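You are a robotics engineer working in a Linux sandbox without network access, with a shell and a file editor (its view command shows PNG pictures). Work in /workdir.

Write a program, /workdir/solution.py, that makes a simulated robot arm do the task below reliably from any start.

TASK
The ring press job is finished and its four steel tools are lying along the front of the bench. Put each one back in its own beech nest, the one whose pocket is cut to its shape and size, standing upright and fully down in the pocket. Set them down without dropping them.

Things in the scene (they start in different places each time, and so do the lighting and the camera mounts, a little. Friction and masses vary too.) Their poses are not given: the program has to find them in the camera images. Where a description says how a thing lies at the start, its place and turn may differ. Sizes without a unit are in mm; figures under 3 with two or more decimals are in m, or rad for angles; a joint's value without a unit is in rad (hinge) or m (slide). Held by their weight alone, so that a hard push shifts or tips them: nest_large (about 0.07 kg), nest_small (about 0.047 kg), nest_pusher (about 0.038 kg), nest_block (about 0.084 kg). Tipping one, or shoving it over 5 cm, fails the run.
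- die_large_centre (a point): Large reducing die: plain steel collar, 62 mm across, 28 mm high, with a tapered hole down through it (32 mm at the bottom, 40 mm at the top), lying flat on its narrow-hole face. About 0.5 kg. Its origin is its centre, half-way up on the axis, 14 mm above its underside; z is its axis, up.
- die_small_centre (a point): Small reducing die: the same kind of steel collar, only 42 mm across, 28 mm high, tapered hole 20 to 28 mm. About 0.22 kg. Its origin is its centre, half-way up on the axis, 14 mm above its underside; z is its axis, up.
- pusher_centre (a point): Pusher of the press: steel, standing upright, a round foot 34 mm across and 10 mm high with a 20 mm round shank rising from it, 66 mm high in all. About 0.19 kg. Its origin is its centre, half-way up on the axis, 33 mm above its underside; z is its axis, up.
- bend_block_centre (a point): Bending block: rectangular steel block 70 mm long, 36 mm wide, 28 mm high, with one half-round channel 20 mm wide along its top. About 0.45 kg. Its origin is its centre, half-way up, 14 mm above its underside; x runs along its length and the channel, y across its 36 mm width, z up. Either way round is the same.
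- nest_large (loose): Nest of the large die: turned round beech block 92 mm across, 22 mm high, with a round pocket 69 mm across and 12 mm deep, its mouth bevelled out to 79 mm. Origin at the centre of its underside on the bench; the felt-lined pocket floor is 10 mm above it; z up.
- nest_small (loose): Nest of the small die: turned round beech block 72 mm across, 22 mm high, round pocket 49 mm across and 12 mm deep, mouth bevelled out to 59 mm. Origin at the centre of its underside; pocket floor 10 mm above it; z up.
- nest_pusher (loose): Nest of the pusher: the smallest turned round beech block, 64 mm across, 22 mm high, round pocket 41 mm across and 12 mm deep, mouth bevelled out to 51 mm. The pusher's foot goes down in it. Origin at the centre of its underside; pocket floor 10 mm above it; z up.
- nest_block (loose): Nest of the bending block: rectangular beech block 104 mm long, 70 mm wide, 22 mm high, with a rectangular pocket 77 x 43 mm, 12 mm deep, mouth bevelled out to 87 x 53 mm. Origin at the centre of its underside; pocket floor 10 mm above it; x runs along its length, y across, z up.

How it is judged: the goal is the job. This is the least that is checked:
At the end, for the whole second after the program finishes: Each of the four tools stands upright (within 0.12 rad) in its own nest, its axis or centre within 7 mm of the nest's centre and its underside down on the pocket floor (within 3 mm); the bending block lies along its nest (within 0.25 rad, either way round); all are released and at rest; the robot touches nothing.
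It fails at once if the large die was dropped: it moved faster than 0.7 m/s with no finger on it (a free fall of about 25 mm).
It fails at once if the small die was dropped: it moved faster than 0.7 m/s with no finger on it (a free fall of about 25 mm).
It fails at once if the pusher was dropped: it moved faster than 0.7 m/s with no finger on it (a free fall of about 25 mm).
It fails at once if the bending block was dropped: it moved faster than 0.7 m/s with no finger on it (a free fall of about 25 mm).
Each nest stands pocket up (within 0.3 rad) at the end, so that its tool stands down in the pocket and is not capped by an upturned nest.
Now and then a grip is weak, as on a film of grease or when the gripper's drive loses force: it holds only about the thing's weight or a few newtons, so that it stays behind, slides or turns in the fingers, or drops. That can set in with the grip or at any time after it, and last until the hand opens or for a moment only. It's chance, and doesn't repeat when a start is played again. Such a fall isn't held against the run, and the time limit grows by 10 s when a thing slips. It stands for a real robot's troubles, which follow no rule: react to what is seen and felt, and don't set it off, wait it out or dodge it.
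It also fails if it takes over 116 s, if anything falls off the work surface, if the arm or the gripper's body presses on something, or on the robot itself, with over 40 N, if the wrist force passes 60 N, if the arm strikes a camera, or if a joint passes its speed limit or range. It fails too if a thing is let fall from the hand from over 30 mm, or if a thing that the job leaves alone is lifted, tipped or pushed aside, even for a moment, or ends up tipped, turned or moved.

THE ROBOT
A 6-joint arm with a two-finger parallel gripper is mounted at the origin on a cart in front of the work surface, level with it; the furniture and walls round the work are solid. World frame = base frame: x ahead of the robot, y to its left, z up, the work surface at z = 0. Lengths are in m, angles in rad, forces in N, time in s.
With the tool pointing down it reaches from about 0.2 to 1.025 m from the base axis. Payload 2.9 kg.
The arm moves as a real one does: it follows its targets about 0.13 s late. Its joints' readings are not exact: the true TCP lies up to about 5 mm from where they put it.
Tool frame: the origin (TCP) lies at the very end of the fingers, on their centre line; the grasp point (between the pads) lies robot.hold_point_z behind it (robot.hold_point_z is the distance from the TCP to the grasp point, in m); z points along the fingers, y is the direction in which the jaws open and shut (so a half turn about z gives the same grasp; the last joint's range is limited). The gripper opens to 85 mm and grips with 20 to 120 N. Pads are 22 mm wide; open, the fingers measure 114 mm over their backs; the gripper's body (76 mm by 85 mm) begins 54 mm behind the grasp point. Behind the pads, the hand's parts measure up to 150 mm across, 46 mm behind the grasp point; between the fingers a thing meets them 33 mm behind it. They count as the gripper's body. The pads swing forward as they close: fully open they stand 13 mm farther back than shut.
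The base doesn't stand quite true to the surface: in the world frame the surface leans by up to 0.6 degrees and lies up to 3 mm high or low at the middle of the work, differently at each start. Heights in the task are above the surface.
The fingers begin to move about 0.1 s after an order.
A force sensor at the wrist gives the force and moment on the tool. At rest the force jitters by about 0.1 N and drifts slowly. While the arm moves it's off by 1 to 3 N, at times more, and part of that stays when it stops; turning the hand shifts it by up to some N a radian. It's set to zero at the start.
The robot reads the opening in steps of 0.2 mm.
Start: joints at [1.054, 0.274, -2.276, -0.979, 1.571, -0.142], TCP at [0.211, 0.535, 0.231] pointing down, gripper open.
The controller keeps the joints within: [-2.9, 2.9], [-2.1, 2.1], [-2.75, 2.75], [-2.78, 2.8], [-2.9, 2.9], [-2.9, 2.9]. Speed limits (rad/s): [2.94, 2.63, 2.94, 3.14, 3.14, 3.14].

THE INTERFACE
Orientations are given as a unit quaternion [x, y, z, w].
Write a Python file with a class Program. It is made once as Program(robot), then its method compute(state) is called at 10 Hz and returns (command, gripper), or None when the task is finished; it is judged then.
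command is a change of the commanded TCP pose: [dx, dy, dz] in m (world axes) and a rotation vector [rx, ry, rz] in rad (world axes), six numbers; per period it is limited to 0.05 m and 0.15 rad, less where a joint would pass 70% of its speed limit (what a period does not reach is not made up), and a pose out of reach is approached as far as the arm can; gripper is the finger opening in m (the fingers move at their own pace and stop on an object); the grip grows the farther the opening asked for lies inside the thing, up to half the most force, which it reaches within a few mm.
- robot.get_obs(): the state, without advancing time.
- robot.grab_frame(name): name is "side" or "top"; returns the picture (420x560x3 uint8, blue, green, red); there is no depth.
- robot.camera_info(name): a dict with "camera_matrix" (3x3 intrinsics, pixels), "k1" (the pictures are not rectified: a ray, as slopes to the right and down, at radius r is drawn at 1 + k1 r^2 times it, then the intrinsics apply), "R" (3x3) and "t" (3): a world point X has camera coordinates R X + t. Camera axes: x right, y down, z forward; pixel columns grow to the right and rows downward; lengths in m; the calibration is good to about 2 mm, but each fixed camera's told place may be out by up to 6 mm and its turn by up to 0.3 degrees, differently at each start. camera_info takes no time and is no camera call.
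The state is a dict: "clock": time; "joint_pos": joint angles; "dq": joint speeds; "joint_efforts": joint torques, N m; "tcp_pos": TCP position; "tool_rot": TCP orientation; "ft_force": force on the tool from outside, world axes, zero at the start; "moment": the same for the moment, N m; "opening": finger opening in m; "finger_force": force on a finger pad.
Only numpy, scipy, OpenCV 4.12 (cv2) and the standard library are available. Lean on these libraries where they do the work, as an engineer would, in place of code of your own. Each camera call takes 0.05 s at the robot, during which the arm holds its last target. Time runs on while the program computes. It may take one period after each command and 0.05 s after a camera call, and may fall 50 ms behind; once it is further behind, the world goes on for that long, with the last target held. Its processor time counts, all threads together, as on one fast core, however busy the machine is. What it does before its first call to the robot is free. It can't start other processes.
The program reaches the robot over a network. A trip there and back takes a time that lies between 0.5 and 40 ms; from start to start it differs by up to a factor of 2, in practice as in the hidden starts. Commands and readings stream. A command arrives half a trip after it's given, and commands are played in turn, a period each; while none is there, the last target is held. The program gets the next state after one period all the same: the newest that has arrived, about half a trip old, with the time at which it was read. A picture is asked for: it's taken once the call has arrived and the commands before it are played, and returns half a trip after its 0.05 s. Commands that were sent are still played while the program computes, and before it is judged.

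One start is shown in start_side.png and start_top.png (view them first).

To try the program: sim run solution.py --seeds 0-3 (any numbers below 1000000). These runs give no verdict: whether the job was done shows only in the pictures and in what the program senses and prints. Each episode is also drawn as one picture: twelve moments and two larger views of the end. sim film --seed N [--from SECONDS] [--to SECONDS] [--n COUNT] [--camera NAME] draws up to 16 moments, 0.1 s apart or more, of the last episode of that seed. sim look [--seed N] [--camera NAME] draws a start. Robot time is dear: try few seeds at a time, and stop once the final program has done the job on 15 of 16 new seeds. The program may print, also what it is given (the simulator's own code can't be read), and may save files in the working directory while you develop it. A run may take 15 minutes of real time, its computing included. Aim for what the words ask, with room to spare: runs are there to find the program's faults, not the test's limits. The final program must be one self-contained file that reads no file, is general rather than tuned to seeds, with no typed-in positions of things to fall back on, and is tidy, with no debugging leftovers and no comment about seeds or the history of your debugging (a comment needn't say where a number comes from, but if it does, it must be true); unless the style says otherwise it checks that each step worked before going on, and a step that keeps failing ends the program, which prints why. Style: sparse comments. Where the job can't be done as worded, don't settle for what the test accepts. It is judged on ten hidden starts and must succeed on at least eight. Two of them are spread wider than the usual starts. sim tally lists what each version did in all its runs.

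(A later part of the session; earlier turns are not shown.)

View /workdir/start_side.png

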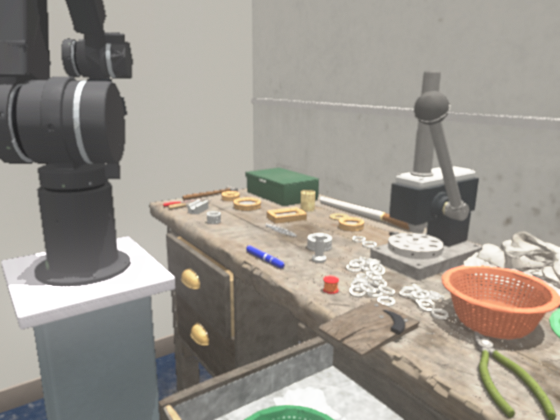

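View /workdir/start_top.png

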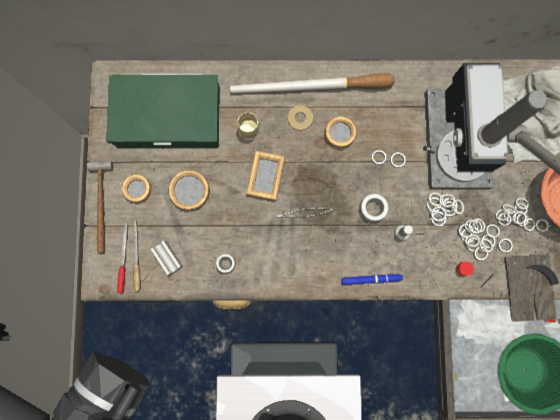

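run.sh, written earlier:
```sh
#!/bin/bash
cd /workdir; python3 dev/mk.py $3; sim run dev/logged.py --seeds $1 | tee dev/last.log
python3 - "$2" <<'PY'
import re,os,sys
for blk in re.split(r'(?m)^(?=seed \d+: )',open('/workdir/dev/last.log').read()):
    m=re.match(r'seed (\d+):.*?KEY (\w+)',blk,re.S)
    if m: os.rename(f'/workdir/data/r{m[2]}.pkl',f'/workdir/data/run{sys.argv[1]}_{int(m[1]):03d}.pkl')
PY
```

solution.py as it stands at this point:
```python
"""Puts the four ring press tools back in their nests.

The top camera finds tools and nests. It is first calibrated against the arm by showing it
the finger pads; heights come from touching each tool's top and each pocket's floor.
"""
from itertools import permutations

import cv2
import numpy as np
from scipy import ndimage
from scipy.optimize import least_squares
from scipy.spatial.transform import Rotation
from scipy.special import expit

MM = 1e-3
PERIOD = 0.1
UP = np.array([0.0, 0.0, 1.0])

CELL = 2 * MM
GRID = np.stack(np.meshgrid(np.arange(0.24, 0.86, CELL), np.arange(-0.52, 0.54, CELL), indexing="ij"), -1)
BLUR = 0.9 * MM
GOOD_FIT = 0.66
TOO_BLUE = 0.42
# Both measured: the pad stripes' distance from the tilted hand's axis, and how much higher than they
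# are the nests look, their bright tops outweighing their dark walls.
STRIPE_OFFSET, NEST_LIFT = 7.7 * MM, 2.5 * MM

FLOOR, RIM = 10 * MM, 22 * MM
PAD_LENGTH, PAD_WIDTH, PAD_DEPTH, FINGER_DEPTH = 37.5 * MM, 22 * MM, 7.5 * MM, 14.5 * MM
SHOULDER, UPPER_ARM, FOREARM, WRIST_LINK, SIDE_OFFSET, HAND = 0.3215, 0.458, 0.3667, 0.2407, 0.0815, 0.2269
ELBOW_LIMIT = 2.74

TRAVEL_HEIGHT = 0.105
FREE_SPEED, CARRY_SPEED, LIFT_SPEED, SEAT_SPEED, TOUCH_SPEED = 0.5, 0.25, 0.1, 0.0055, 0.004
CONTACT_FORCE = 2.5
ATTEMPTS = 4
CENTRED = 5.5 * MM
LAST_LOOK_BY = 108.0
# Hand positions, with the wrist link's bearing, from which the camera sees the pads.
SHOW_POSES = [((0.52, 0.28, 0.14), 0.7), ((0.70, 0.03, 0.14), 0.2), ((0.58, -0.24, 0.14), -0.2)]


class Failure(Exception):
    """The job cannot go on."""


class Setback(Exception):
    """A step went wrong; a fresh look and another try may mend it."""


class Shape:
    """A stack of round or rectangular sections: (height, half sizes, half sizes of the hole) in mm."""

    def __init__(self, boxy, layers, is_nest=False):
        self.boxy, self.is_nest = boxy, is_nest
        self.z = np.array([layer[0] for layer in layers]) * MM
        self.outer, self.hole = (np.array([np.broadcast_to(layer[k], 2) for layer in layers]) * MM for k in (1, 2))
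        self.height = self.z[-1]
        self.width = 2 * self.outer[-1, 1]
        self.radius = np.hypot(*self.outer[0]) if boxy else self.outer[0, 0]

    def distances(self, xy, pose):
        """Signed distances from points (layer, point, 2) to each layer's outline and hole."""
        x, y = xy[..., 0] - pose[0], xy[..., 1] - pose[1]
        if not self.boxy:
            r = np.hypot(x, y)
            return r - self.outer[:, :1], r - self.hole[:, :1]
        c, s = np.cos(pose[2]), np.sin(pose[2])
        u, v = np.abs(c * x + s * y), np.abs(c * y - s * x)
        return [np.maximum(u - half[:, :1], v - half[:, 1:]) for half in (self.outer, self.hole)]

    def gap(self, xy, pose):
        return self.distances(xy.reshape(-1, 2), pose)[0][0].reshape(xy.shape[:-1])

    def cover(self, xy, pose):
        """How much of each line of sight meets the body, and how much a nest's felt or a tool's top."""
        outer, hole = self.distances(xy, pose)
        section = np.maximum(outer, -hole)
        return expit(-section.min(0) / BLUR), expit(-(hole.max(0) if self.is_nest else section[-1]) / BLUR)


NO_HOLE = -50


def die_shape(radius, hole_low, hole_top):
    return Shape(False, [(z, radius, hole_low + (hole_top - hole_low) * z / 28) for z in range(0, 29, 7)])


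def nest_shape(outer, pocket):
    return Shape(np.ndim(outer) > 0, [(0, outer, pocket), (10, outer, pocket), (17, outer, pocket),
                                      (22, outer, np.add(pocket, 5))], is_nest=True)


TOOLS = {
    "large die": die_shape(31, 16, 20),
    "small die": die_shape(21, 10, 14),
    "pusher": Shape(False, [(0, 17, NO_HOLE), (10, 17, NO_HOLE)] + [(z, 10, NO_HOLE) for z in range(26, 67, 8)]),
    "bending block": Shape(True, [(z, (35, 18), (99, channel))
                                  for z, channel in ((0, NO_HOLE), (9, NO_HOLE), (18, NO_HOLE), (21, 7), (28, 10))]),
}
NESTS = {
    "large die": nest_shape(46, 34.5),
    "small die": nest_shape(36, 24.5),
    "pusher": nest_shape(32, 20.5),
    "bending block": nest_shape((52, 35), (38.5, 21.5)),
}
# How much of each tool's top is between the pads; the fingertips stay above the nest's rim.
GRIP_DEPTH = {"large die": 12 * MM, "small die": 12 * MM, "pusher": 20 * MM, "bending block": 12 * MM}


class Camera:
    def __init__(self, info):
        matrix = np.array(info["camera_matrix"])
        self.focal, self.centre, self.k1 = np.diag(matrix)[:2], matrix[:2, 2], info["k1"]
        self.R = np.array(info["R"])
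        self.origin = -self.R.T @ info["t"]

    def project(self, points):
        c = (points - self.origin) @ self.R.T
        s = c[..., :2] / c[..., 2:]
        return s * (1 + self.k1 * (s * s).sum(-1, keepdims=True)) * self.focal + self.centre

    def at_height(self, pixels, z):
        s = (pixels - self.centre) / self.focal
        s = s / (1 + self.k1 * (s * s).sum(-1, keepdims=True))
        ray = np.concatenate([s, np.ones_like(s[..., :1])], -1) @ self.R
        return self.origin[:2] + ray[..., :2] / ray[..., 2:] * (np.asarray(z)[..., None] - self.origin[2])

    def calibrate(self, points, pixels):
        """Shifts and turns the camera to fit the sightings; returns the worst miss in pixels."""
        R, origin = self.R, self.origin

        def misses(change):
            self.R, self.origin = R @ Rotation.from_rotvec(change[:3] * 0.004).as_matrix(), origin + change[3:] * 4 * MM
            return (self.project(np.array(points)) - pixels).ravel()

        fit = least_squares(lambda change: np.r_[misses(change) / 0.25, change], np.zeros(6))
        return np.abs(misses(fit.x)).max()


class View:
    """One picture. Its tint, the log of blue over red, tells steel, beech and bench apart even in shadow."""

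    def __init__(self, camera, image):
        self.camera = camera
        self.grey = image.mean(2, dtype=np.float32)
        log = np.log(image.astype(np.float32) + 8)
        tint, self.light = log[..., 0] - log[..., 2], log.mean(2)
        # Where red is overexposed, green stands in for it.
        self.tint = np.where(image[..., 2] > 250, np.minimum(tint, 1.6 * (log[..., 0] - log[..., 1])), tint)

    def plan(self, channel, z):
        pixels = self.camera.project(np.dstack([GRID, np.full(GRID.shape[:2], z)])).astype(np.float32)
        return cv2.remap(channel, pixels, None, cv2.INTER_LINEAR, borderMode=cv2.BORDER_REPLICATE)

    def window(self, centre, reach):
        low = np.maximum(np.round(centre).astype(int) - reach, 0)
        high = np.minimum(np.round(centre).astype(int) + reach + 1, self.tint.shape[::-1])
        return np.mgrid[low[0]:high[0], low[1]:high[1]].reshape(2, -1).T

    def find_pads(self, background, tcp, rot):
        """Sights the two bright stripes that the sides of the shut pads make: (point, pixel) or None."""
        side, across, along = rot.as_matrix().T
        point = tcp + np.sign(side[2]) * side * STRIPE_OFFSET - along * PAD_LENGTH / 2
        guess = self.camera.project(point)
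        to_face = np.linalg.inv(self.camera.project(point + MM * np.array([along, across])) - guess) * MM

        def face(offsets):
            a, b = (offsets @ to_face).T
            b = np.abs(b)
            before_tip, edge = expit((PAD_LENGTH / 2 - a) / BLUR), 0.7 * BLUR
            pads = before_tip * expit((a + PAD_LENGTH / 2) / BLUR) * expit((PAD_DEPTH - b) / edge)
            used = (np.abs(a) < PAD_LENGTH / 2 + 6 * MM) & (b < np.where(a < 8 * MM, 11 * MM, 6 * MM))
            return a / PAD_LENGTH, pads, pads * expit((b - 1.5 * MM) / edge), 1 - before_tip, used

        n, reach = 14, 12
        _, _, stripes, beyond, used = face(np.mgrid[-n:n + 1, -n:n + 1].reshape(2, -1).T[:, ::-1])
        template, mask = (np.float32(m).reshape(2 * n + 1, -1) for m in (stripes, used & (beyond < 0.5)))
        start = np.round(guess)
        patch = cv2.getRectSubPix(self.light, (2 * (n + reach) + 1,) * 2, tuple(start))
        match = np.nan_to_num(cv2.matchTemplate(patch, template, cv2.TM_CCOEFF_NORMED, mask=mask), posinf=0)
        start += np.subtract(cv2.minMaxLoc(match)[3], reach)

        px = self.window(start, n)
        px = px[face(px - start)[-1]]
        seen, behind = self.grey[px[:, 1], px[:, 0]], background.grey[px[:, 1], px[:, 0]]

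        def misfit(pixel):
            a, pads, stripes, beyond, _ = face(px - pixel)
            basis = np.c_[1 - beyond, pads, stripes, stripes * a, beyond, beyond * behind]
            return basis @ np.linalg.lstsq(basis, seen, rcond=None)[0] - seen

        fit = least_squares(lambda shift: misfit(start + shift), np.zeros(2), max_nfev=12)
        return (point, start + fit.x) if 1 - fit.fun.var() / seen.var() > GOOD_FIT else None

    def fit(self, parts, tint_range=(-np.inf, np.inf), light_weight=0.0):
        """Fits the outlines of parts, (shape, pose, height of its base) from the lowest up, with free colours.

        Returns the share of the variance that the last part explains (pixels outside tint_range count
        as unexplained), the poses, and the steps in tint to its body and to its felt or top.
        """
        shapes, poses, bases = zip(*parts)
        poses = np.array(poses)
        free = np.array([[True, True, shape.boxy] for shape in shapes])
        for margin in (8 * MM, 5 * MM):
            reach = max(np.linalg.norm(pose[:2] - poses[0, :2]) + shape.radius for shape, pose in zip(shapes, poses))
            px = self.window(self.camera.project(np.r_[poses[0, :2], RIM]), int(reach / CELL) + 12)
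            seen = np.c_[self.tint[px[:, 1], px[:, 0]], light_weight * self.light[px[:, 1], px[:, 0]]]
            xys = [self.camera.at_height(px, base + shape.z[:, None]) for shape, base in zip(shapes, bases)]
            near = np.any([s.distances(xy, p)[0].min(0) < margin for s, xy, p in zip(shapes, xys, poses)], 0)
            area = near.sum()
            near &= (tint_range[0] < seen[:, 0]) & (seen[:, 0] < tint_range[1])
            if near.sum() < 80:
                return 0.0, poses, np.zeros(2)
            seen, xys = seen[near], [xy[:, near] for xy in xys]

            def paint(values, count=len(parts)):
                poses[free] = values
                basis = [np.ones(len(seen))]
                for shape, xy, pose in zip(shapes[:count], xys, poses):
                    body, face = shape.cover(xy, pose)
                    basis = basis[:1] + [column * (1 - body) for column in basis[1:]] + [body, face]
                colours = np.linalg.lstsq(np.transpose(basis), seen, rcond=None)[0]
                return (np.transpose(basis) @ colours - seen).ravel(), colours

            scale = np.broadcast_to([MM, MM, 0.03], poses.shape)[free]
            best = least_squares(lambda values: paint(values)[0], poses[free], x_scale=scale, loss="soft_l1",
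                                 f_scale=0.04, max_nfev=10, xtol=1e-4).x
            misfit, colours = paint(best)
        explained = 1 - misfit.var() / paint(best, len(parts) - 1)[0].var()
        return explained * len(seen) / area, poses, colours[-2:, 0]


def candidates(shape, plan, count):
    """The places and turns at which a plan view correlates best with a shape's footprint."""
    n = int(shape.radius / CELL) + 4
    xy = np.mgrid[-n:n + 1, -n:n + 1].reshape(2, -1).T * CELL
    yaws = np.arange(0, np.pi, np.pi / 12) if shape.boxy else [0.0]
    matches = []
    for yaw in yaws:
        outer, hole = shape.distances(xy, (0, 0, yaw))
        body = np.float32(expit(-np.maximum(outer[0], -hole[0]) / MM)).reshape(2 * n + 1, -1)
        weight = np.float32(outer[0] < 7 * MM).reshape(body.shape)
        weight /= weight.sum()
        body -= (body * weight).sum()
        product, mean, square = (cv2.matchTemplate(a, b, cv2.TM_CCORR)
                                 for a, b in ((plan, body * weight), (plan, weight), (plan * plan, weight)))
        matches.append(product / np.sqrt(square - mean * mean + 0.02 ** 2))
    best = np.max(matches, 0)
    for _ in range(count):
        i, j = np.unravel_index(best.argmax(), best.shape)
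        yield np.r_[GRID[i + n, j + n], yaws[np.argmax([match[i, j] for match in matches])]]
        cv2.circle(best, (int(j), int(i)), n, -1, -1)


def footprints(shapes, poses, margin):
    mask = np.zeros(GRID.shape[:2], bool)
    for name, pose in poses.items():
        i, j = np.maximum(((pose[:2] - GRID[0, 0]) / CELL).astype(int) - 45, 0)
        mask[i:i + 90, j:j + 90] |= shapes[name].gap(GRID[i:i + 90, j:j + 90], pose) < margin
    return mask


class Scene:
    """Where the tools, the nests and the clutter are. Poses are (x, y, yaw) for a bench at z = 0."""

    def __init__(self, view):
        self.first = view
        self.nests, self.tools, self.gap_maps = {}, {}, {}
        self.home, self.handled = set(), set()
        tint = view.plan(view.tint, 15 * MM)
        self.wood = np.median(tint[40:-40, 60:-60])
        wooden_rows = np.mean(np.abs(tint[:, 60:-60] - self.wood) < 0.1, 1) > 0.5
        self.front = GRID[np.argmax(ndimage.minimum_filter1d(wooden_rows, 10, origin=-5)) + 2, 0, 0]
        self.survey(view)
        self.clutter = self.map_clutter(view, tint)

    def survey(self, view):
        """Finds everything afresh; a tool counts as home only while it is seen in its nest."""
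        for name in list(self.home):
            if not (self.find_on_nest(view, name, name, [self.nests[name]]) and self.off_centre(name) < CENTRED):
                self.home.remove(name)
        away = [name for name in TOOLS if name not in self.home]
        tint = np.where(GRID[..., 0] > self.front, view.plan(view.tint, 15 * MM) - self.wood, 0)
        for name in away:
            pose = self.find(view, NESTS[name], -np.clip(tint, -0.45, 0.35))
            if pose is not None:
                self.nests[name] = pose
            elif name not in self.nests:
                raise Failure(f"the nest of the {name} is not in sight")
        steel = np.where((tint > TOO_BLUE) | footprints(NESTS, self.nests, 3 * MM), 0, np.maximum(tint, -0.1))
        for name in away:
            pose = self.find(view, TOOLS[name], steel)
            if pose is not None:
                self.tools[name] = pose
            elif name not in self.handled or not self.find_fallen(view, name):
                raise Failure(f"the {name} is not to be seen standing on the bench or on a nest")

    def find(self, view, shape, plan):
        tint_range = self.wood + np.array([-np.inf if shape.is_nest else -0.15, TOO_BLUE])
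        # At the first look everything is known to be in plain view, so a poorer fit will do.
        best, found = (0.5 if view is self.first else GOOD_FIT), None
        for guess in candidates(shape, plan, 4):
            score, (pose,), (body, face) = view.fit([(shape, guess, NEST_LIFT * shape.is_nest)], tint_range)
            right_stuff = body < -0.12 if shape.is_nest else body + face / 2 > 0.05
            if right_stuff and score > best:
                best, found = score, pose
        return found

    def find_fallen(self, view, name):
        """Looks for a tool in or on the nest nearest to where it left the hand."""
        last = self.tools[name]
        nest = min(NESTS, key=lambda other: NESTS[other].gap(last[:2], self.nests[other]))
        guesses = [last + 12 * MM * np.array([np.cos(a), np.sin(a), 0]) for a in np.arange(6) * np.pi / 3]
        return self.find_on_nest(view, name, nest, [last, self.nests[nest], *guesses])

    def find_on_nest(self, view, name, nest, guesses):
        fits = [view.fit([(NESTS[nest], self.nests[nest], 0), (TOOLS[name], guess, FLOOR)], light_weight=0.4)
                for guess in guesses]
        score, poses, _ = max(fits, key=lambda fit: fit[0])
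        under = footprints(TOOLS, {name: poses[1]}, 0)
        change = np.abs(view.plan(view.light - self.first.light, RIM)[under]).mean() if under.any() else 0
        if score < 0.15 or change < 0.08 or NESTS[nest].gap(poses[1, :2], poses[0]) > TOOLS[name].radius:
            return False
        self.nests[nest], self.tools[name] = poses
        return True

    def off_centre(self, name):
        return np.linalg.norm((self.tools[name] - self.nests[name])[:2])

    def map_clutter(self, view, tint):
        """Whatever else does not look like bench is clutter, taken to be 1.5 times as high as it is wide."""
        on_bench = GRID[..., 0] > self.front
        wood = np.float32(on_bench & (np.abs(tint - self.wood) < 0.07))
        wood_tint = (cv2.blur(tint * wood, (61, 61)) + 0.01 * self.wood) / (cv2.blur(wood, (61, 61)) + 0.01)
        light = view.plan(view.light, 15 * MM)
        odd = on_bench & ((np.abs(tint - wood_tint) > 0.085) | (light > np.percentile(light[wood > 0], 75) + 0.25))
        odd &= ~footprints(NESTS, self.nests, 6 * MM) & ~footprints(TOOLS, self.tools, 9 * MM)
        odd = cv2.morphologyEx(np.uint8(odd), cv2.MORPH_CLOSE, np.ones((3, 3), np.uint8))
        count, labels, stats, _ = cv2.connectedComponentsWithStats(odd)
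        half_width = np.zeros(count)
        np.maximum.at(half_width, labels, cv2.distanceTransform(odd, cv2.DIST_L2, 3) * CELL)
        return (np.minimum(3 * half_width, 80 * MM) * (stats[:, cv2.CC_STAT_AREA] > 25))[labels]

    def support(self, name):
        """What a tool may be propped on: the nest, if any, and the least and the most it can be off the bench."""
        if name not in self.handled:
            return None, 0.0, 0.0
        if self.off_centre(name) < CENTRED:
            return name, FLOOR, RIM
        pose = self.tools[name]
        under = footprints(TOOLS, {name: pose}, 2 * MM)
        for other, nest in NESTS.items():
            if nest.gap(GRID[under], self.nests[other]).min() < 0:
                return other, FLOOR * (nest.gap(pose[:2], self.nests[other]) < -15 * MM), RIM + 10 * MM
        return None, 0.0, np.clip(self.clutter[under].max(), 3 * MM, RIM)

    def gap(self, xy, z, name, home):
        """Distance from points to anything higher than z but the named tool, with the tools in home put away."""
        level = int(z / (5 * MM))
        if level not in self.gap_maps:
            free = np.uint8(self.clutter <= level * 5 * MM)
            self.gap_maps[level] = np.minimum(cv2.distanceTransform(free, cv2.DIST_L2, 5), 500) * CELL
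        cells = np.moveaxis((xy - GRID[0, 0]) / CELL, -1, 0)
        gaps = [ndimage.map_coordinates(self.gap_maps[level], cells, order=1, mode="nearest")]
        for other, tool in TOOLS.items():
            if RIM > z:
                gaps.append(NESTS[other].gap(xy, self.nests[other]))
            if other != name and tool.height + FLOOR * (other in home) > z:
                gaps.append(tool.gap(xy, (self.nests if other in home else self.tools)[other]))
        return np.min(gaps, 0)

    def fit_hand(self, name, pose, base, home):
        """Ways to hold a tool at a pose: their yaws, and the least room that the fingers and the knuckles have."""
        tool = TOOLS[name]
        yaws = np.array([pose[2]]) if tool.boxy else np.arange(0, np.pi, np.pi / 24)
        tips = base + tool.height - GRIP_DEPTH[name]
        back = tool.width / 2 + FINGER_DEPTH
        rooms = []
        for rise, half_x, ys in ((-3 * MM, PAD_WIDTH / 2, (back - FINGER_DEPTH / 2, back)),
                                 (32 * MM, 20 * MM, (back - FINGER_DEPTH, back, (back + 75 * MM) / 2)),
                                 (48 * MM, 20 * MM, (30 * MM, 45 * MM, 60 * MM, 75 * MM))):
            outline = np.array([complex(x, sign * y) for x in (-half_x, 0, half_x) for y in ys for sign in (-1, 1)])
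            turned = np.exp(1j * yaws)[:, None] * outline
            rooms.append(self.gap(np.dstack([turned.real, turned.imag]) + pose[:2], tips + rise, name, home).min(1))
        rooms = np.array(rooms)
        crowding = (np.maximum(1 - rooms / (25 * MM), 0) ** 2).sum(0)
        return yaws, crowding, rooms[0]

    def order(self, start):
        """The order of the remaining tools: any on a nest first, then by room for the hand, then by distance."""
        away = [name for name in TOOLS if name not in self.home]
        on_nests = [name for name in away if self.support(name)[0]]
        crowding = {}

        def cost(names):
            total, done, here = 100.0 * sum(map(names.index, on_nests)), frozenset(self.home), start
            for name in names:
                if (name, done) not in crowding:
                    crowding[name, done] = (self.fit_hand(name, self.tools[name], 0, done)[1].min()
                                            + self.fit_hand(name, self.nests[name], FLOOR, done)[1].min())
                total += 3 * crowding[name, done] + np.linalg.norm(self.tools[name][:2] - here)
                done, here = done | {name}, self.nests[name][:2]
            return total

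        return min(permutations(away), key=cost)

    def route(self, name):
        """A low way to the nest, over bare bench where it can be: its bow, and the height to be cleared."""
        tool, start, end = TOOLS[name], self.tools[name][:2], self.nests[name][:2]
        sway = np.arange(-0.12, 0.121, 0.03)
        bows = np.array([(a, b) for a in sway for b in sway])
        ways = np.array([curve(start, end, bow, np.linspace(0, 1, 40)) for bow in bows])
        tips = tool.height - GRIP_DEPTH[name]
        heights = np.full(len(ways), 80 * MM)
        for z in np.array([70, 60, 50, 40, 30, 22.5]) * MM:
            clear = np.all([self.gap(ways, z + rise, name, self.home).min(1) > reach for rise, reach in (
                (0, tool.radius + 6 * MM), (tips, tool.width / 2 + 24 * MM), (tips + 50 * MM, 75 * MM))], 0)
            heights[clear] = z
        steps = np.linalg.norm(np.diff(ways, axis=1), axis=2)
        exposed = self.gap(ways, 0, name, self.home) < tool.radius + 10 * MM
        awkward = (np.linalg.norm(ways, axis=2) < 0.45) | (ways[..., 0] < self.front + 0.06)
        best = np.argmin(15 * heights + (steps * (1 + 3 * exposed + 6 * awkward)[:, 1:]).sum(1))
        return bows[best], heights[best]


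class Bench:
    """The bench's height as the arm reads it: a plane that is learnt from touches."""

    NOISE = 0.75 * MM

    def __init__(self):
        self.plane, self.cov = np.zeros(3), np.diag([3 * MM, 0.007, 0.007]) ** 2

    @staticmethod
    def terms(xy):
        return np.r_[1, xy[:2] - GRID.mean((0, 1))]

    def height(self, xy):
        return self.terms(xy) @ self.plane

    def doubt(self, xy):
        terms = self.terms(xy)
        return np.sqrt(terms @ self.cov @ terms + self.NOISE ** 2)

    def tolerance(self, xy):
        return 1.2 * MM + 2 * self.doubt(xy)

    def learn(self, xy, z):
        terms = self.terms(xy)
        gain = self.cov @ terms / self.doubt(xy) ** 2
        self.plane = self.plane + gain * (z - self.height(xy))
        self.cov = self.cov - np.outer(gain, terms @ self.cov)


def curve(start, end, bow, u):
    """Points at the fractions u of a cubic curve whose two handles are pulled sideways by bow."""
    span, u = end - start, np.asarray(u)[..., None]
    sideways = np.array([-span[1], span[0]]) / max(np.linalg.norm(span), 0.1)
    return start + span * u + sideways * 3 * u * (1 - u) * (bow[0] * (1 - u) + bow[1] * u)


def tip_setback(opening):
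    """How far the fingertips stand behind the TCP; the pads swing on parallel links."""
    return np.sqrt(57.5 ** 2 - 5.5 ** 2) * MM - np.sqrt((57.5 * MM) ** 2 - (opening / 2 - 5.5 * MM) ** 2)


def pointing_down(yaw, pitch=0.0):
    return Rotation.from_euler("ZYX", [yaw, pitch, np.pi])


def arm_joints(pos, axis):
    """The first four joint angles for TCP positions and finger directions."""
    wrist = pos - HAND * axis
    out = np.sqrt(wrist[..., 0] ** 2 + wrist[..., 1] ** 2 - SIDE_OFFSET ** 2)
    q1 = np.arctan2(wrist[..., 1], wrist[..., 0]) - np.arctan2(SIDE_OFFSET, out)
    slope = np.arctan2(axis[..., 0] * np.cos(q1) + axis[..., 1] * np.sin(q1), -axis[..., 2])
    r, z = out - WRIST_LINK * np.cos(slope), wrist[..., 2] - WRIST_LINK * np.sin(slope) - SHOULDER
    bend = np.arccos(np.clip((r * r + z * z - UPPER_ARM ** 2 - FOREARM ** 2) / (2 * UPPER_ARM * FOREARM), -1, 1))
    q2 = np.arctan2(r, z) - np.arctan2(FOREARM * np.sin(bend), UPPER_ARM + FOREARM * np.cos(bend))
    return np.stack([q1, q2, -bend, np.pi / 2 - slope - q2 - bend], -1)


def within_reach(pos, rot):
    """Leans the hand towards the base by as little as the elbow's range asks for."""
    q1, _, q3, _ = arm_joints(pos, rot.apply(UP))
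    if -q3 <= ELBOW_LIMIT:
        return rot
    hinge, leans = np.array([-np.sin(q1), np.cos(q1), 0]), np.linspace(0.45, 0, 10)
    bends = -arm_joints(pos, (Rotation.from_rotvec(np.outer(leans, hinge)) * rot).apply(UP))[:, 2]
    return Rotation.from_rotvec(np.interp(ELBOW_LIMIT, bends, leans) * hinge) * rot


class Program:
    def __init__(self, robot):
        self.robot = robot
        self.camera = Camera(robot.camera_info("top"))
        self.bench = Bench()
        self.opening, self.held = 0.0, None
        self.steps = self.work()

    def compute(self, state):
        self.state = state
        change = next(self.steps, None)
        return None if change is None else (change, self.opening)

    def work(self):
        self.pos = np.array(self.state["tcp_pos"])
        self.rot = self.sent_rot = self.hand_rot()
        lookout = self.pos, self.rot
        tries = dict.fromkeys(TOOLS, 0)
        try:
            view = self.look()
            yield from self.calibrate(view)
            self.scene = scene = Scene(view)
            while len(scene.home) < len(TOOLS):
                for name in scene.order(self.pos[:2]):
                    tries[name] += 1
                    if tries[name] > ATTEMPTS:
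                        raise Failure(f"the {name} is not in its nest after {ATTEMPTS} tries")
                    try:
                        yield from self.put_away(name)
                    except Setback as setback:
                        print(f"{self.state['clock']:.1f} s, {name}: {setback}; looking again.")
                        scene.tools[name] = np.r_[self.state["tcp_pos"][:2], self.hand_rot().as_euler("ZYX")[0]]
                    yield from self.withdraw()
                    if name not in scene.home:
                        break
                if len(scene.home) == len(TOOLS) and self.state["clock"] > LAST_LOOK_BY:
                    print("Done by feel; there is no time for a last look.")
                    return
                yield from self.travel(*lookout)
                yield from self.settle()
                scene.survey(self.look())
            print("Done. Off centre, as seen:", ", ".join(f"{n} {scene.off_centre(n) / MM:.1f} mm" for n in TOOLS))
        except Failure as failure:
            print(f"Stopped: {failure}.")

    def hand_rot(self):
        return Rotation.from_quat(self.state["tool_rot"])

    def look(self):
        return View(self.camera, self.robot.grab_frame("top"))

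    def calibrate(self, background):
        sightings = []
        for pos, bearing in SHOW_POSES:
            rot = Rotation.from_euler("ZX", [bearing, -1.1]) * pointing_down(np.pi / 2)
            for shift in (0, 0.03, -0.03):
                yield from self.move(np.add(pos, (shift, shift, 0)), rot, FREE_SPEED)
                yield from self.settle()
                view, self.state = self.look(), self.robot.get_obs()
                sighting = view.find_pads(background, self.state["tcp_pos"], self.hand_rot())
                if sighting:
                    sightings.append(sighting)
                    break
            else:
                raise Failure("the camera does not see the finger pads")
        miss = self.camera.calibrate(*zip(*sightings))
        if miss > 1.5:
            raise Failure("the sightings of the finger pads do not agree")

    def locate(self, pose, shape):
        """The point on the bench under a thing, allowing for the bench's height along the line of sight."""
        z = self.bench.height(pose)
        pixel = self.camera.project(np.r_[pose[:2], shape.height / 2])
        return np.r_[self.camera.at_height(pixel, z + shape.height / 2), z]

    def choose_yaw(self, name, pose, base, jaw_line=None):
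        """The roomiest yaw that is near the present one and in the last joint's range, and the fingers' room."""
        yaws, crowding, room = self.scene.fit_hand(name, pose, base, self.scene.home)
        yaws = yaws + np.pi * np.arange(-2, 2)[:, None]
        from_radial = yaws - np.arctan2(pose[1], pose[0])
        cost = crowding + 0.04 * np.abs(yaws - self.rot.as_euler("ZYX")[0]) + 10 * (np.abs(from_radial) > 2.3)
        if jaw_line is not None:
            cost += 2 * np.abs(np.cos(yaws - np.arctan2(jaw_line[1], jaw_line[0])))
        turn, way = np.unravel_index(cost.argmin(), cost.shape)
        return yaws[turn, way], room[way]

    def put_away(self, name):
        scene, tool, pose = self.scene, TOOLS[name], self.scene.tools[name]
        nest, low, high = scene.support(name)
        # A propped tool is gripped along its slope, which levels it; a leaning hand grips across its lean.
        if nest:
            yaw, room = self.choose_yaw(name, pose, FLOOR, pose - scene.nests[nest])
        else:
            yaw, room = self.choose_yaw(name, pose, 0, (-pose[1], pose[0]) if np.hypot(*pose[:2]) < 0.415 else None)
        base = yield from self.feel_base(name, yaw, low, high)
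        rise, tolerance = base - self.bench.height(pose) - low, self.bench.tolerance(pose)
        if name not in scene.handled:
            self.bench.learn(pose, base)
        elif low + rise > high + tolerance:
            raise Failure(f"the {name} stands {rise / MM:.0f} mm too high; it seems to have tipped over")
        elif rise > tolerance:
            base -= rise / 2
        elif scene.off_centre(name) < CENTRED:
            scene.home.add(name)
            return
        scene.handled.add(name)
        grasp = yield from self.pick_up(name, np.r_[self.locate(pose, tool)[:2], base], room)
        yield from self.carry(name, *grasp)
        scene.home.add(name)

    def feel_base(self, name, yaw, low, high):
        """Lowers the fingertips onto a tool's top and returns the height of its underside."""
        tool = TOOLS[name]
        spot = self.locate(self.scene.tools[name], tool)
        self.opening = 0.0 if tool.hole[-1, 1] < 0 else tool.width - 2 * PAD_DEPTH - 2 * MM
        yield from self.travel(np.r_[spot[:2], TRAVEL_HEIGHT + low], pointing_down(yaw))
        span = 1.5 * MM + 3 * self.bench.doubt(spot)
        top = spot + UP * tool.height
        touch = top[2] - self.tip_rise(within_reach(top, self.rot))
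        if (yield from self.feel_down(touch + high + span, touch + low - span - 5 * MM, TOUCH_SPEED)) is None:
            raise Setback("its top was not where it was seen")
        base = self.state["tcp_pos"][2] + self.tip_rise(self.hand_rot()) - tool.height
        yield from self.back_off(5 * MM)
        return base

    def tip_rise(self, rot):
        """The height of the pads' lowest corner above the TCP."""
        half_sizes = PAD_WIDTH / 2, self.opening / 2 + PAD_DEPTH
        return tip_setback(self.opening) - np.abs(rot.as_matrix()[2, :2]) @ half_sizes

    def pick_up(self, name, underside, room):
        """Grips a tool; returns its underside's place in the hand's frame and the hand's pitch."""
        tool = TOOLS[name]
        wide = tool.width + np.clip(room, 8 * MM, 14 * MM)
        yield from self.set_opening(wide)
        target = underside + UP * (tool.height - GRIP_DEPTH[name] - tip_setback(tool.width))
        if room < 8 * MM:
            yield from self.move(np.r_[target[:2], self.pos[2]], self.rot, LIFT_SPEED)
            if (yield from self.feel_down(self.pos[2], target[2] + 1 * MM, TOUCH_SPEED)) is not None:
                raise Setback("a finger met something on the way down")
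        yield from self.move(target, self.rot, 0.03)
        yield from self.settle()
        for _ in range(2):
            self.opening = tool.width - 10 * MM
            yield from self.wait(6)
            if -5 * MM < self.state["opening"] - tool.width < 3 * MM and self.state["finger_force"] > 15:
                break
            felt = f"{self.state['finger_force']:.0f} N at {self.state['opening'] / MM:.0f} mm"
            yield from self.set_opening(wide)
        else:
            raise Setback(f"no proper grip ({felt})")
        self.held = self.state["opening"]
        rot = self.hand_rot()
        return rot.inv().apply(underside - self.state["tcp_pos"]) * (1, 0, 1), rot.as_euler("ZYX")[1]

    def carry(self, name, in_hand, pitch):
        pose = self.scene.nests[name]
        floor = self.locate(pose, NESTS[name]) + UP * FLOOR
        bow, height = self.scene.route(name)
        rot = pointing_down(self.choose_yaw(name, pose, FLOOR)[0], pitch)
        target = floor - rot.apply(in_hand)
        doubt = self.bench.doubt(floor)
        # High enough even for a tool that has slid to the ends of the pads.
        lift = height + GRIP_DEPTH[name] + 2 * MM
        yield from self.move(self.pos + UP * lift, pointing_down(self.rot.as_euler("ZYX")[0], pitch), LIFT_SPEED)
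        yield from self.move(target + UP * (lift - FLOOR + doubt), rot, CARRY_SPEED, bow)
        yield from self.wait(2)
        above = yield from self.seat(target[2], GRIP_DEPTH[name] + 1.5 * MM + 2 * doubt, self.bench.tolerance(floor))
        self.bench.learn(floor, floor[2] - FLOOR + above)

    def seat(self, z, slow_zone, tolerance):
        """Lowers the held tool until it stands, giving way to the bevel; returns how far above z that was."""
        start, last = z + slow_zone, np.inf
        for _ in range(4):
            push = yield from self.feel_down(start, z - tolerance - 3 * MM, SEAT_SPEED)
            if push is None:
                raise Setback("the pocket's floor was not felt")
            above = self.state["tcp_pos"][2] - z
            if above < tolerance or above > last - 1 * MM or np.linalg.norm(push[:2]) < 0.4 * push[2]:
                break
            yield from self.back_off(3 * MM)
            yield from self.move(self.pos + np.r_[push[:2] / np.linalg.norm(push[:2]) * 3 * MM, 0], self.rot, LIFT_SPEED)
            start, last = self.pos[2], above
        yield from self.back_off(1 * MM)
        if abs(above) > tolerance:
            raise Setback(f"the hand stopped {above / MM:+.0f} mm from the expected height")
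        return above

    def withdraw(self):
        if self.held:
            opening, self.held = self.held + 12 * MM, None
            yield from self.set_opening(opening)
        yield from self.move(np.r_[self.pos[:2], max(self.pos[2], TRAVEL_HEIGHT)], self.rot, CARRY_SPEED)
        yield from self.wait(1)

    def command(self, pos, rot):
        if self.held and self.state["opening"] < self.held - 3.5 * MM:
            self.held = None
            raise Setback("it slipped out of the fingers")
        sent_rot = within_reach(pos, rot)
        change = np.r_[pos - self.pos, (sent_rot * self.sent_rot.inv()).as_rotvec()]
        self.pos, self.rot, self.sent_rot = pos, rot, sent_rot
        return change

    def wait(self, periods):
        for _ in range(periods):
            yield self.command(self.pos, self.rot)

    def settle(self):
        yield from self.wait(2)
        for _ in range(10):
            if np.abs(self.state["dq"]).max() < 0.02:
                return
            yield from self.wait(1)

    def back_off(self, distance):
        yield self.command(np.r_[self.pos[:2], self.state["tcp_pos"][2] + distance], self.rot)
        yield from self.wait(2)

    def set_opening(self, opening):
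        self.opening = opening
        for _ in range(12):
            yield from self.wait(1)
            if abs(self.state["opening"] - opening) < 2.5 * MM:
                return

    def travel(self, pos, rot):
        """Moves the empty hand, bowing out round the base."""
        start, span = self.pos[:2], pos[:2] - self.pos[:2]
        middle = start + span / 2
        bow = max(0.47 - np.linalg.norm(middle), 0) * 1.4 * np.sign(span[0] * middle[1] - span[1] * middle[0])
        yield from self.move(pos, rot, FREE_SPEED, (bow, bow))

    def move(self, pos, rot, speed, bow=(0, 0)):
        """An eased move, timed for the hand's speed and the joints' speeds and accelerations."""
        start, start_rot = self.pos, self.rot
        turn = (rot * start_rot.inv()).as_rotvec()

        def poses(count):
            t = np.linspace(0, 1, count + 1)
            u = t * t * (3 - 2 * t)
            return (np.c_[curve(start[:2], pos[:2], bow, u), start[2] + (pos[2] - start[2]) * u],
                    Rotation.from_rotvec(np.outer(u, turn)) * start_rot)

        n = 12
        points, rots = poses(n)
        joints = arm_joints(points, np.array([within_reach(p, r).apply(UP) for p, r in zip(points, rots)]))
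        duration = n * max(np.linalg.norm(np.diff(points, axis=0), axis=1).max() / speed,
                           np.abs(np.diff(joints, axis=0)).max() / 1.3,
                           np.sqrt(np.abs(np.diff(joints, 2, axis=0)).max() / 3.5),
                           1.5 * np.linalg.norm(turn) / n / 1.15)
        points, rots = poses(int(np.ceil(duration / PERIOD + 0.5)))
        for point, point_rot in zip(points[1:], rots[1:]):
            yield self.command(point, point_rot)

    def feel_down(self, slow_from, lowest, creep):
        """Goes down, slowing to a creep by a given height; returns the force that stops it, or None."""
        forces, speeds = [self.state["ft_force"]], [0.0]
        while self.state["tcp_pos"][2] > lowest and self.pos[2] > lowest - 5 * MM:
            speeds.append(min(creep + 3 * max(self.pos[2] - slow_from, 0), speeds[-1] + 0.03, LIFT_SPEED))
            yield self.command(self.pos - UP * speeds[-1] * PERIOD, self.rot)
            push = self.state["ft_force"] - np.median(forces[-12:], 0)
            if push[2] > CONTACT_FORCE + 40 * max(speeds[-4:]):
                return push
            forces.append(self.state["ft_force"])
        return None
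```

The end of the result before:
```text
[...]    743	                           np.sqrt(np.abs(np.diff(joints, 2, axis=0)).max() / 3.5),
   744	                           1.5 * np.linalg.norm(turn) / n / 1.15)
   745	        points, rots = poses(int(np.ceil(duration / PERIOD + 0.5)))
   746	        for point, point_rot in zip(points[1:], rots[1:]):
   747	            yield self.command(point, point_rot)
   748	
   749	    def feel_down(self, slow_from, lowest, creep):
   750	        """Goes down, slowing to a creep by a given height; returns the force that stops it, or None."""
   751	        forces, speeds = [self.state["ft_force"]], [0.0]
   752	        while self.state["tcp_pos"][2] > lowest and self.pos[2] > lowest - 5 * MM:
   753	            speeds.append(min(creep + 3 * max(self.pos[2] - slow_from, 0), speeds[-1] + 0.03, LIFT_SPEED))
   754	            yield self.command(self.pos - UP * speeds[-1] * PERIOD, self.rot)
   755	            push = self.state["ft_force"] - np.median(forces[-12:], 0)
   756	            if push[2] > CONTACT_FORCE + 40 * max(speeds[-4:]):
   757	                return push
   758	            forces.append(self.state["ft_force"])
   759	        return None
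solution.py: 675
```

```bash
cd /workdir; python3 - <<'EOF'
t=open('solution.py').read()
def rep(a,b):
    global t
    assert t.count(a)==1,(a,t.count(a)); t=t.replace(a,b)
rep('''# Both measured: the pad stripes' distance from the tilted hand's axis, and how much higher than they
# are the nests look, their bright tops outweighing their dark walls.
STRIPE_OFFSET, NEST_LIFT = 7.7 * MM, 2.5 * MM
''','''STRIPE_OFFSET = 7.7 * MM  # where the pads' sides appear, above the tilted hand's axis
NEST_LIFT = 2.5 * MM  # nests look this much higher, as their bright tops outweigh their dark walls
''')
rep("= 0.5, 0.25, 0.1, 0.0055, 0.004","= 0.45, 0.25, 0.1, 0.0055, 0.004")
rep('''# Hand positions, with the wrist link's bearing, from which the camera sees the pads.
SHOW_POSES = [((0.52, 0.28, 0.14), 0.7), ((0.70, 0.03, 0.14), 0.2), ((0.58, -0.24, 0.14), -0.2)]
''','''# Positions and yaws at which the hand, tilted sideways, shows its pads to the camera.
SHOW_POSES = [((0.52, 0.28, 0.14), 2.27), ((0.70, 0.03, 0.14), 1.77), ((0.58, -0.24, 0.14), 1.37)]
SHOW_PITCH = 1.1
''')
rep('''        crowding = (np.maximum(1 - rooms / (25 * MM), 0) ** 2).sum(0)
''','''        crowding = (np.maximum(1 - rooms / (25 * MM), 0) ** 2 + 2 * (rooms < 4 * MM)).sum(0)
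''')
rep('''"""Ways to hold a tool at a pose: their yaws, and the least room that the fingers and the knuckles have."""''','''"""Ways to hold a tool at a pose: their yaws, how crowded the hand is, and the room at the fingertips."""''')
rep('''def pointing_down(yaw, pitch=0.0):
    return Rotation.from_euler("ZYX", [yaw, pitch, np.pi])
''','''def orientation(aim):
    """The hand's orientation for an aim: (yaw, pitch about the jaw line), with pitch 0 pointing down."""
    return Rotation.from_euler("ZYX", [*aim, np.pi])
''')
rep('''def within_reach(pos, rot):
    """Leans the hand towards the base by as little as the elbow's range asks for."""
''','''def within_reach(pos, aim):
    """The orientation for an aim, leant towards the base by as little as the elbow's range asks for."""
    rot = orientation(aim)
''')
i=t.index("class Program:")
t=t[:i]+'''class Program:
    """Each step is a generator that yields one change of the commanded pose per period."""

    def __init__(self, robot):
        self.robot = robot
        self.camera = Camera(robot.camera_info("top"))
        self.bench = Bench()
        self.opening, self.held = 0.0, None
        self.steps = self.work()

    def compute(self, state):
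        self.state = state
        change = next(self.steps, None)
        return None if change is None else (change, self.opening)

    def work(self):
        self.pos, self.rot = np.array(self.state["tcp_pos"]), self.hand_rot()
        self.aim = self.rot.as_euler("ZYX")[:2]
        lookout = self.pos, self.aim
        tries = dict.fromkeys(TOOLS, 0)
        try:
            view = self.look()
            yield from self.calibrate(view)
            self.scene = scene = Scene(view)
            while len(scene.home) < len(TOOLS):
                for name in scene.order(self.pos[:2]):
                    tries[name] += 1
                    if tries[name] > ATTEMPTS:
                        raise Failure(f"the {name} is not in its nest after {ATTEMPTS} tries")
                    try:
                        yield from self.put_away(name)
                    except Setback as setback:
                        print(f"{self.state['clock']:.1f} s, {name}: {setback}; looking again.")
                        scene.tools[name] = np.r_[self.state["tcp_pos"][:2], self.aim[0]]
                    yield from self.withdraw()
                    if name not in scene.home:
                        break
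                if len(scene.home) == len(TOOLS) and self.state["clock"] > LAST_LOOK_BY:
                    print("Done by feel; there is no time for a last look.")
                    return
                yield from self.travel(*lookout)
                yield from self.settle()
                scene.survey(self.look())
            print("Done. Off centre, as seen:", ", ".join(f"{n} {scene.off_centre(n) / MM:.1f} mm" for n in TOOLS))
        except Failure as failure:
            print(f"Stopped: {failure}.")

    def hand_rot(self):
        return Rotation.from_quat(self.state["tool_rot"])

    def look(self):
        return View(self.camera, self.robot.grab_frame("top"))

    def calibrate(self, background):
        sightings = []
        for pos, yaw in SHOW_POSES:
            for shift in (0, 0.03, -0.03):
                yield from self.move(np.add(pos, (shift, shift, 0)), FREE_SPEED, (yaw, SHOW_PITCH))
                yield from self.settle()
                view, self.state = self.look(), self.robot.get_obs()
                sighting = view.find_pads(background, self.state["tcp_pos"], self.hand_rot())
                if sighting:
                    sightings.append(sighting)
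                    break
            else:
                raise Failure("the camera does not see the finger pads")
        if self.camera.calibrate(*zip(*sightings)) > 1.5:
            raise Failure("the sightings of the finger pads do not agree")
        yield from self.move(self.pos + (0, 0.1, 0), FREE_SPEED, (self.aim[0], 0))

    def locate(self, pose, shape):
        """The point on the bench under a thing, allowing for the bench's height along the line of sight."""
        z = self.bench.height(pose)
        pixel = self.camera.project(np.r_[pose[:2], shape.height / 2])
        return np.r_[self.camera.at_height(pixel, z + shape.height / 2), z]

    def choose_yaw(self, name, pose, base, jaw_line=None):
        """The roomiest yaw that is near the present one and in the last joint's range, and the fingers' room."""
        if jaw_line is None and np.hypot(*pose[:2]) < 0.415:
            jaw_line = -pose[1], pose[0]  # this near the base the hand leans, so the pads stay upright only thus
        yaws, crowding, room = self.scene.fit_hand(name, pose, base, self.scene.home)
        yaws = yaws + np.pi * np.arange(-2, 2)[:, None]
        from_radial = yaws - np.arctan2(pose[1], pose[0])
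        cost = crowding + 0.04 * np.abs(yaws - self.aim[0]) + 100 * (np.abs(from_radial) > 2.0)
        if jaw_line is not None:
            cost += np.abs(np.cos(yaws - np.arctan2(jaw_line[1], jaw_line[0])))
        turn, way = np.unravel_index(cost.argmin(), cost.shape)
        return yaws[turn, way], room[way]

    def put_away(self, name):
        scene, tool, pose = self.scene, TOOLS[name], self.scene.tools[name]
        nest, low, high = scene.support(name)
        if nest:
            yaw, _ = self.choose_yaw(name, pose, FLOOR, pose - scene.nests[nest])
        else:
            yaw, _ = self.choose_yaw(name, pose, 0)
        base = yield from self.feel_base(name, yaw, low, high)
        rise, tolerance = base - self.bench.height(pose) - low, self.bench.tolerance(pose)
        if name not in scene.handled:
            scene.handled.add(name)
            self.bench.learn(pose, base)
            rise = 0.0
        if low + rise > high + tolerance:
            raise Failure(f"the {name} stands {rise / MM:.0f} mm too high; it seems to have tipped over")
        if rise > tolerance or scene.off_centre(name) > CENTRED:
            spot = self.locate(pose, tool)[:2]
            if rise > tolerance:
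                # It is propped, and was touched at its high side; gripping along the slope levels it.
                grasp = yield from self.pick_up(name, np.r_[spot, base - rise / 2], yaw, WIDE_PLAY, True)
            else:
                yaw, room = self.choose_yaw(name, pose, low)
                play = np.clip(room / 2, 4 * MM, WIDE_PLAY)
                grasp = yield from self.pick_up(name, np.r_[spot, base], yaw, play, room < 8 * MM)
            yield from self.carry(name, *grasp)
        scene.home.add(name)

    def feel_base(self, name, yaw, low, high):
        """Lowers the fingertips onto a tool's top and returns the height of its underside."""
        tool = TOOLS[name]
        spot = self.locate(self.scene.tools[name], tool)
        self.opening = 0.0 if tool.hole[-1, 1] < 0 else tool.width - 2 * PAD_DEPTH - 2 * MM
        yield from self.travel(np.r_[spot[:2], TRAVEL_HEIGHT + low], (yaw, 0))
        span = 1.5 * MM + 3 * self.bench.doubt(spot)
        top = spot + UP * tool.height
        touch = top[2] - self.tip_rise(within_reach(top, self.aim))
        if (yield from self.feel_down(touch + high + span, touch + low - span - 5 * MM, TOUCH_SPEED)) is None:
            raise Setback("its top was not where it was seen")
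        base = self.state["tcp_pos"][2] + self.tip_rise(self.hand_rot()) - tool.height
        yield from self.back_off(5 * MM)
        return base

    def tip_rise(self, rot):
        """The height of the pads' lowest corner above the TCP."""
        half_sizes = PAD_WIDTH / 2, self.opening / 2 + PAD_DEPTH
        return tip_setback(self.opening) - np.abs(rot.as_matrix()[2, :2]) @ half_sizes

    def pick_up(self, name, underside, yaw, play, by_feel):
        """Grips a tool; returns its underside's place in the hand's frame and the hand's pitch."""
        tool = TOOLS[name]
        wide = tool.width + 2 * play
        target = underside + UP * (tool.height - GRIP_DEPTH[name] - tip_setback(tool.width))
        yield from self.move(np.r_[target[:2], self.pos[2]], LIFT_SPEED, (yaw, 0))
        yield from self.set_opening(wide)
        if not by_feel:
            yield from self.move(target, 0.03)
        elif (yield from self.feel_down(self.pos[2], target[2] + 1 * MM, TOUCH_SPEED)) is not None:
            yield from self.back_off(2 * MM + tip_setback(wide) - tip_setback(tool.width))
        yield from self.settle()
        for _ in range(2):
            self.opening = tool.width - 10 * MM
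            yield from self.wait(6)
            if -5 * MM < self.state["opening"] - tool.width < 3 * MM and self.state["finger_force"] > 15:
                break
            felt = f"{self.state['finger_force']:.0f} N at {self.state['opening'] / MM:.0f} mm"
            print(f"{self.state['clock']:.1f} s, {name}: poor grip, {felt}.")
            yield from self.set_opening(wide)
        else:
            raise Setback("it could not be gripped")
        self.held = self.state["opening"]
        rot = self.hand_rot()
        return rot.inv().apply(underside - self.state["tcp_pos"]) * (1, 0, 1), rot.as_euler("ZYX")[1]

    def carry(self, name, in_hand, pitch):
        pose = self.scene.nests[name]
        floor = self.locate(pose, NESTS[name]) + UP * FLOOR
        bow, height = self.scene.route(name)
        aim = self.choose_yaw(name, pose, FLOOR)[0], pitch
        target = floor - orientation(aim).apply(in_hand)
        doubt = self.bench.doubt(floor)
        lift = height + GRIP_DEPTH[name] + 2 * MM  # enough even if the tool slides to the ends of the pads
        yield from self.move(self.pos + UP * lift, LIFT_SPEED, (self.aim[0], pitch))
        yield from self.move(target + UP * (lift - FLOOR + doubt), CARRY_SPEED, aim, bow)
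        yield from self.wait(2)
        above = yield from self.seat(target[2], GRIP_DEPTH[name] + 1.5 * MM + 2 * doubt, self.bench.tolerance(floor))
        self.bench.learn(floor, floor[2] - FLOOR + above)

    def seat(self, z, slow_zone, tolerance):
        """Lowers the held tool until it stands, giving way to the bevel; returns how far above z that was."""
        start, last = z + slow_zone, np.inf
        for _ in range(4):
            push = yield from self.feel_down(start, z - tolerance - 3 * MM, SEAT_SPEED)
            if push is None:
                raise Setback("the pocket's floor was not felt")
            above, sideways = self.state["tcp_pos"][2] - z, np.linalg.norm(push[:2])
            if above < tolerance or above > last - 1 * MM or sideways < 0.4 * push[2]:
                break
            yield from self.back_off(3 * MM)
            yield from self.move(self.pos + np.r_[push[:2] / sideways * 3 * MM, 0], LIFT_SPEED)
            start, last = self.pos[2], above
        yield from self.back_off(1 * MM)
        if abs(above) > tolerance:
            raise Setback(f"the hand stopped {above / MM:+.0f} mm from the expected height")
        return above

    def withdraw(self):
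        if self.held:
            opening, self.held = self.held + 12 * MM, None
            yield from self.set_opening(opening)
        yield from self.move(np.r_[self.pos[:2], max(self.pos[2], TRAVEL_HEIGHT)], CARRY_SPEED)
        yield from self.wait(1)

    def command(self, pos, aim):
        if self.held and self.state["opening"] < self.held - 3.5 * MM:
            self.held = None
            raise Setback("it slipped out of the fingers")
        rot = within_reach(pos, aim)
        change = np.r_[pos - self.pos, (rot * self.rot.inv()).as_rotvec()]
        self.pos, self.aim, self.rot = pos, aim, rot
        return change

    def wait(self, periods):
        for _ in range(periods):
            yield self.command(self.pos, self.aim)

    def settle(self):
        yield from self.wait(2)
        for _ in range(10):
            if np.abs(self.state["dq"]).max() < 0.02:
                return
            yield from self.wait(1)

    def back_off(self, distance):
        yield self.command(np.r_[self.pos[:2], self.state["tcp_pos"][2] + distance], self.aim)
        yield from self.wait(2)

    def set_opening(self, opening):
        self.opening = opening
        for _ in range(12):
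            yield from self.wait(1)
            if abs(self.state["opening"] - opening) < 2.5 * MM:
                return

    def travel(self, pos, aim):
        """Moves the empty hand, bowing out round the base."""
        start, span = self.pos[:2], pos[:2] - self.pos[:2]
        middle = start + span / 2
        bow = max(0.47 - np.linalg.norm(middle), 0) * 1.4 * np.sign(span[0] * middle[1] - span[1] * middle[0])
        yield from self.move(pos, FREE_SPEED, aim, (bow, bow))

    def move(self, pos, speed, aim=None, bow=(0, 0)):
        """An eased move, timed for the hand's speed and the joints' speeds and accelerations."""
        start, start_aim = self.pos, self.aim
        turn = np.zeros(2) if aim is None else aim - start_aim

        def poses(count):
            t = np.linspace(0, 1, count + 1)
            u = t * t * (3 - 2 * t)
            points = np.c_[curve(start[:2], pos[:2], bow, u), start[2] + (pos[2] - start[2]) * u]
            return points, start_aim + np.outer(u, turn)

        n = 12
        points, aims = poses(n)
        joints = arm_joints(points, np.array([within_reach(*pose).apply(UP) for pose in zip(points, aims)]))
        duration = n * max(np.linalg.norm(np.diff(points, axis=0), axis=1).max() / speed,
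                           np.linalg.norm(np.diff(aims, axis=0), axis=1).max() / 1.25,
                           np.abs(np.diff(joints[:, 0] - aims[:, 0])).max() / 1.7,
                           np.abs(np.diff(joints, axis=0)).max() / 1.3,
                           np.sqrt(np.abs(np.diff(joints, 2, axis=0)).max() / 3.5))
        points, aims = poses(int(np.ceil(duration / PERIOD + 0.5)))
        for pose in zip(points[1:], aims[1:]):
            yield self.command(*pose)

    def feel_down(self, slow_from, lowest, creep):
        """Goes down, slowing to a creep by a given height; returns the force that stops it, or None."""
        forces, speeds = [self.state["ft_force"]], [0.0]
        while self.state["tcp_pos"][2] > lowest and self.pos[2] > lowest - 5 * MM:
            speeds.append(min(creep + 3 * max(self.pos[2] - slow_from, 0), speeds[-1] + 0.03, LIFT_SPEED))
            yield self.command(self.pos - UP * speeds[-1] * PERIOD, self.aim)
            push = self.state["ft_force"] - np.median(forces[-12:], 0)
            if push[2] > CONTACT_FORCE + 40 * max(speeds[-4:]):
                return push
            forces.append(self.state["ft_force"])
        return None
'''
rep("CENTRED = 5.5 * MM\n","CENTRED = 5.5 * MM\nWIDE_PLAY = 7 * MM\n")
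rep('''            jaw_line = -pose[1], pose[0]  # this near the base the hand leans, so the pads stay upright only thus
''','''            jaw_line = -pose[1], pose[0]  # the hand leans here; across the lean the pads stay upright
''')
open('solution.py','w').write(t)
EOF
python3 - <<'EOF'
import sys; sys.path.insert(0,'/workdir')
from solution import *
a=Rotation.from_euler("ZX",[.7,-1.1])*orientation((np.pi/2,0)); print((a*orientation((2.27,1.1)).inv()).magnitude())
EOF
awk 'length>120{print FNR}' solution.py
cat > dev/plan.txt <<'EOF'
{4:{'large die':(-52,0)},
 3:{'bending block':(0,13)},
 6:{'small die':(15,0)},
 7:{'large die':(-30,10)}}
EOF
dev/run.sh 3,4,6,7 d dev/inj.py
```

```text
0.0007963267948964009
seed 3: ran (109.59 s, 2.27 s of it while the program computed)
  peaks (forces smoothed over 0.04 s; joint_speed as a share of its limit): {'wrist_N': 22.63, 'joint_speed': 0.4}
  printed:
    INJECT bending block (0, 13)
    39.5 s, bending block: the hand stopped +10 mm from the expected height; looking again.
    81.6 s, pusher: the hand stopped -3 mm from the expected height; looking again.
    Done by feel; there is no time for a last look.
    KEY 78b8cd
seed 4: ran (86.98 s, 1.2 s of it while the program computed)
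  peaks (forces smoothed over 0.04 s; joint_speed as a share of its limit): {'wrist_N': 21.03, 'joint_speed': 0.4}
  printed:
    INJECT large die (-52, 0)
    34.9 s, large die: the hand stopped +12 mm from the expected height; looking again.
    Done. Off centre, as seen: large die 0.8 mm, small die 0.1 mm, pusher 0.5 mm, bending block 1.9 mm
    KEY 734727
seed 6: ran (85.85 s, 1.57 s of it while the program computed)
  peaks (forces smoothed over 0.04 s; joint_speed as a share of its limit): {'wrist_N': 25.83, 'joint_speed': 0.4}
  printed:
    INJECT small die (15, 0)
    37.8 s, small die: the hand stopped +11 mm from the expected height; looking again.
    Done. Off centre, as seen: large die 1.0 mm, small die 3.2 mm, pusher 0.3 mm, bending block 1.1 mm
    KEY e570ef
seed 7: ran (83.97 s, 1.49 s of it while the program computed)
  peaks (forces smoothed over 0.04 s; joint_speed as a share of its limit): {'wrist_N': 31.19, 'joint_speed': 0.4}
  printed:
    INJECT large die (-30, 10)
    66.9 s, large die: the hand stopped +12 mm from the expected height; looking again.
    Done. Off centre, as seen: large die 3.1 mm, small die 2.0 mm, pusher 1.4 mm, bending block 0.8 mm
    KEY 7a9a50
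seed 3 drawn, picture: /workdir/pics/film_58_3.png
seed 4 drawn, picture: /workdir/pics/film_58_4.png
seed 6 drawn, picture: /workdir/pics/film_58_6.png
seed 7 drawn, picture: /workdir/pics/film_58_7.png
4 run
```

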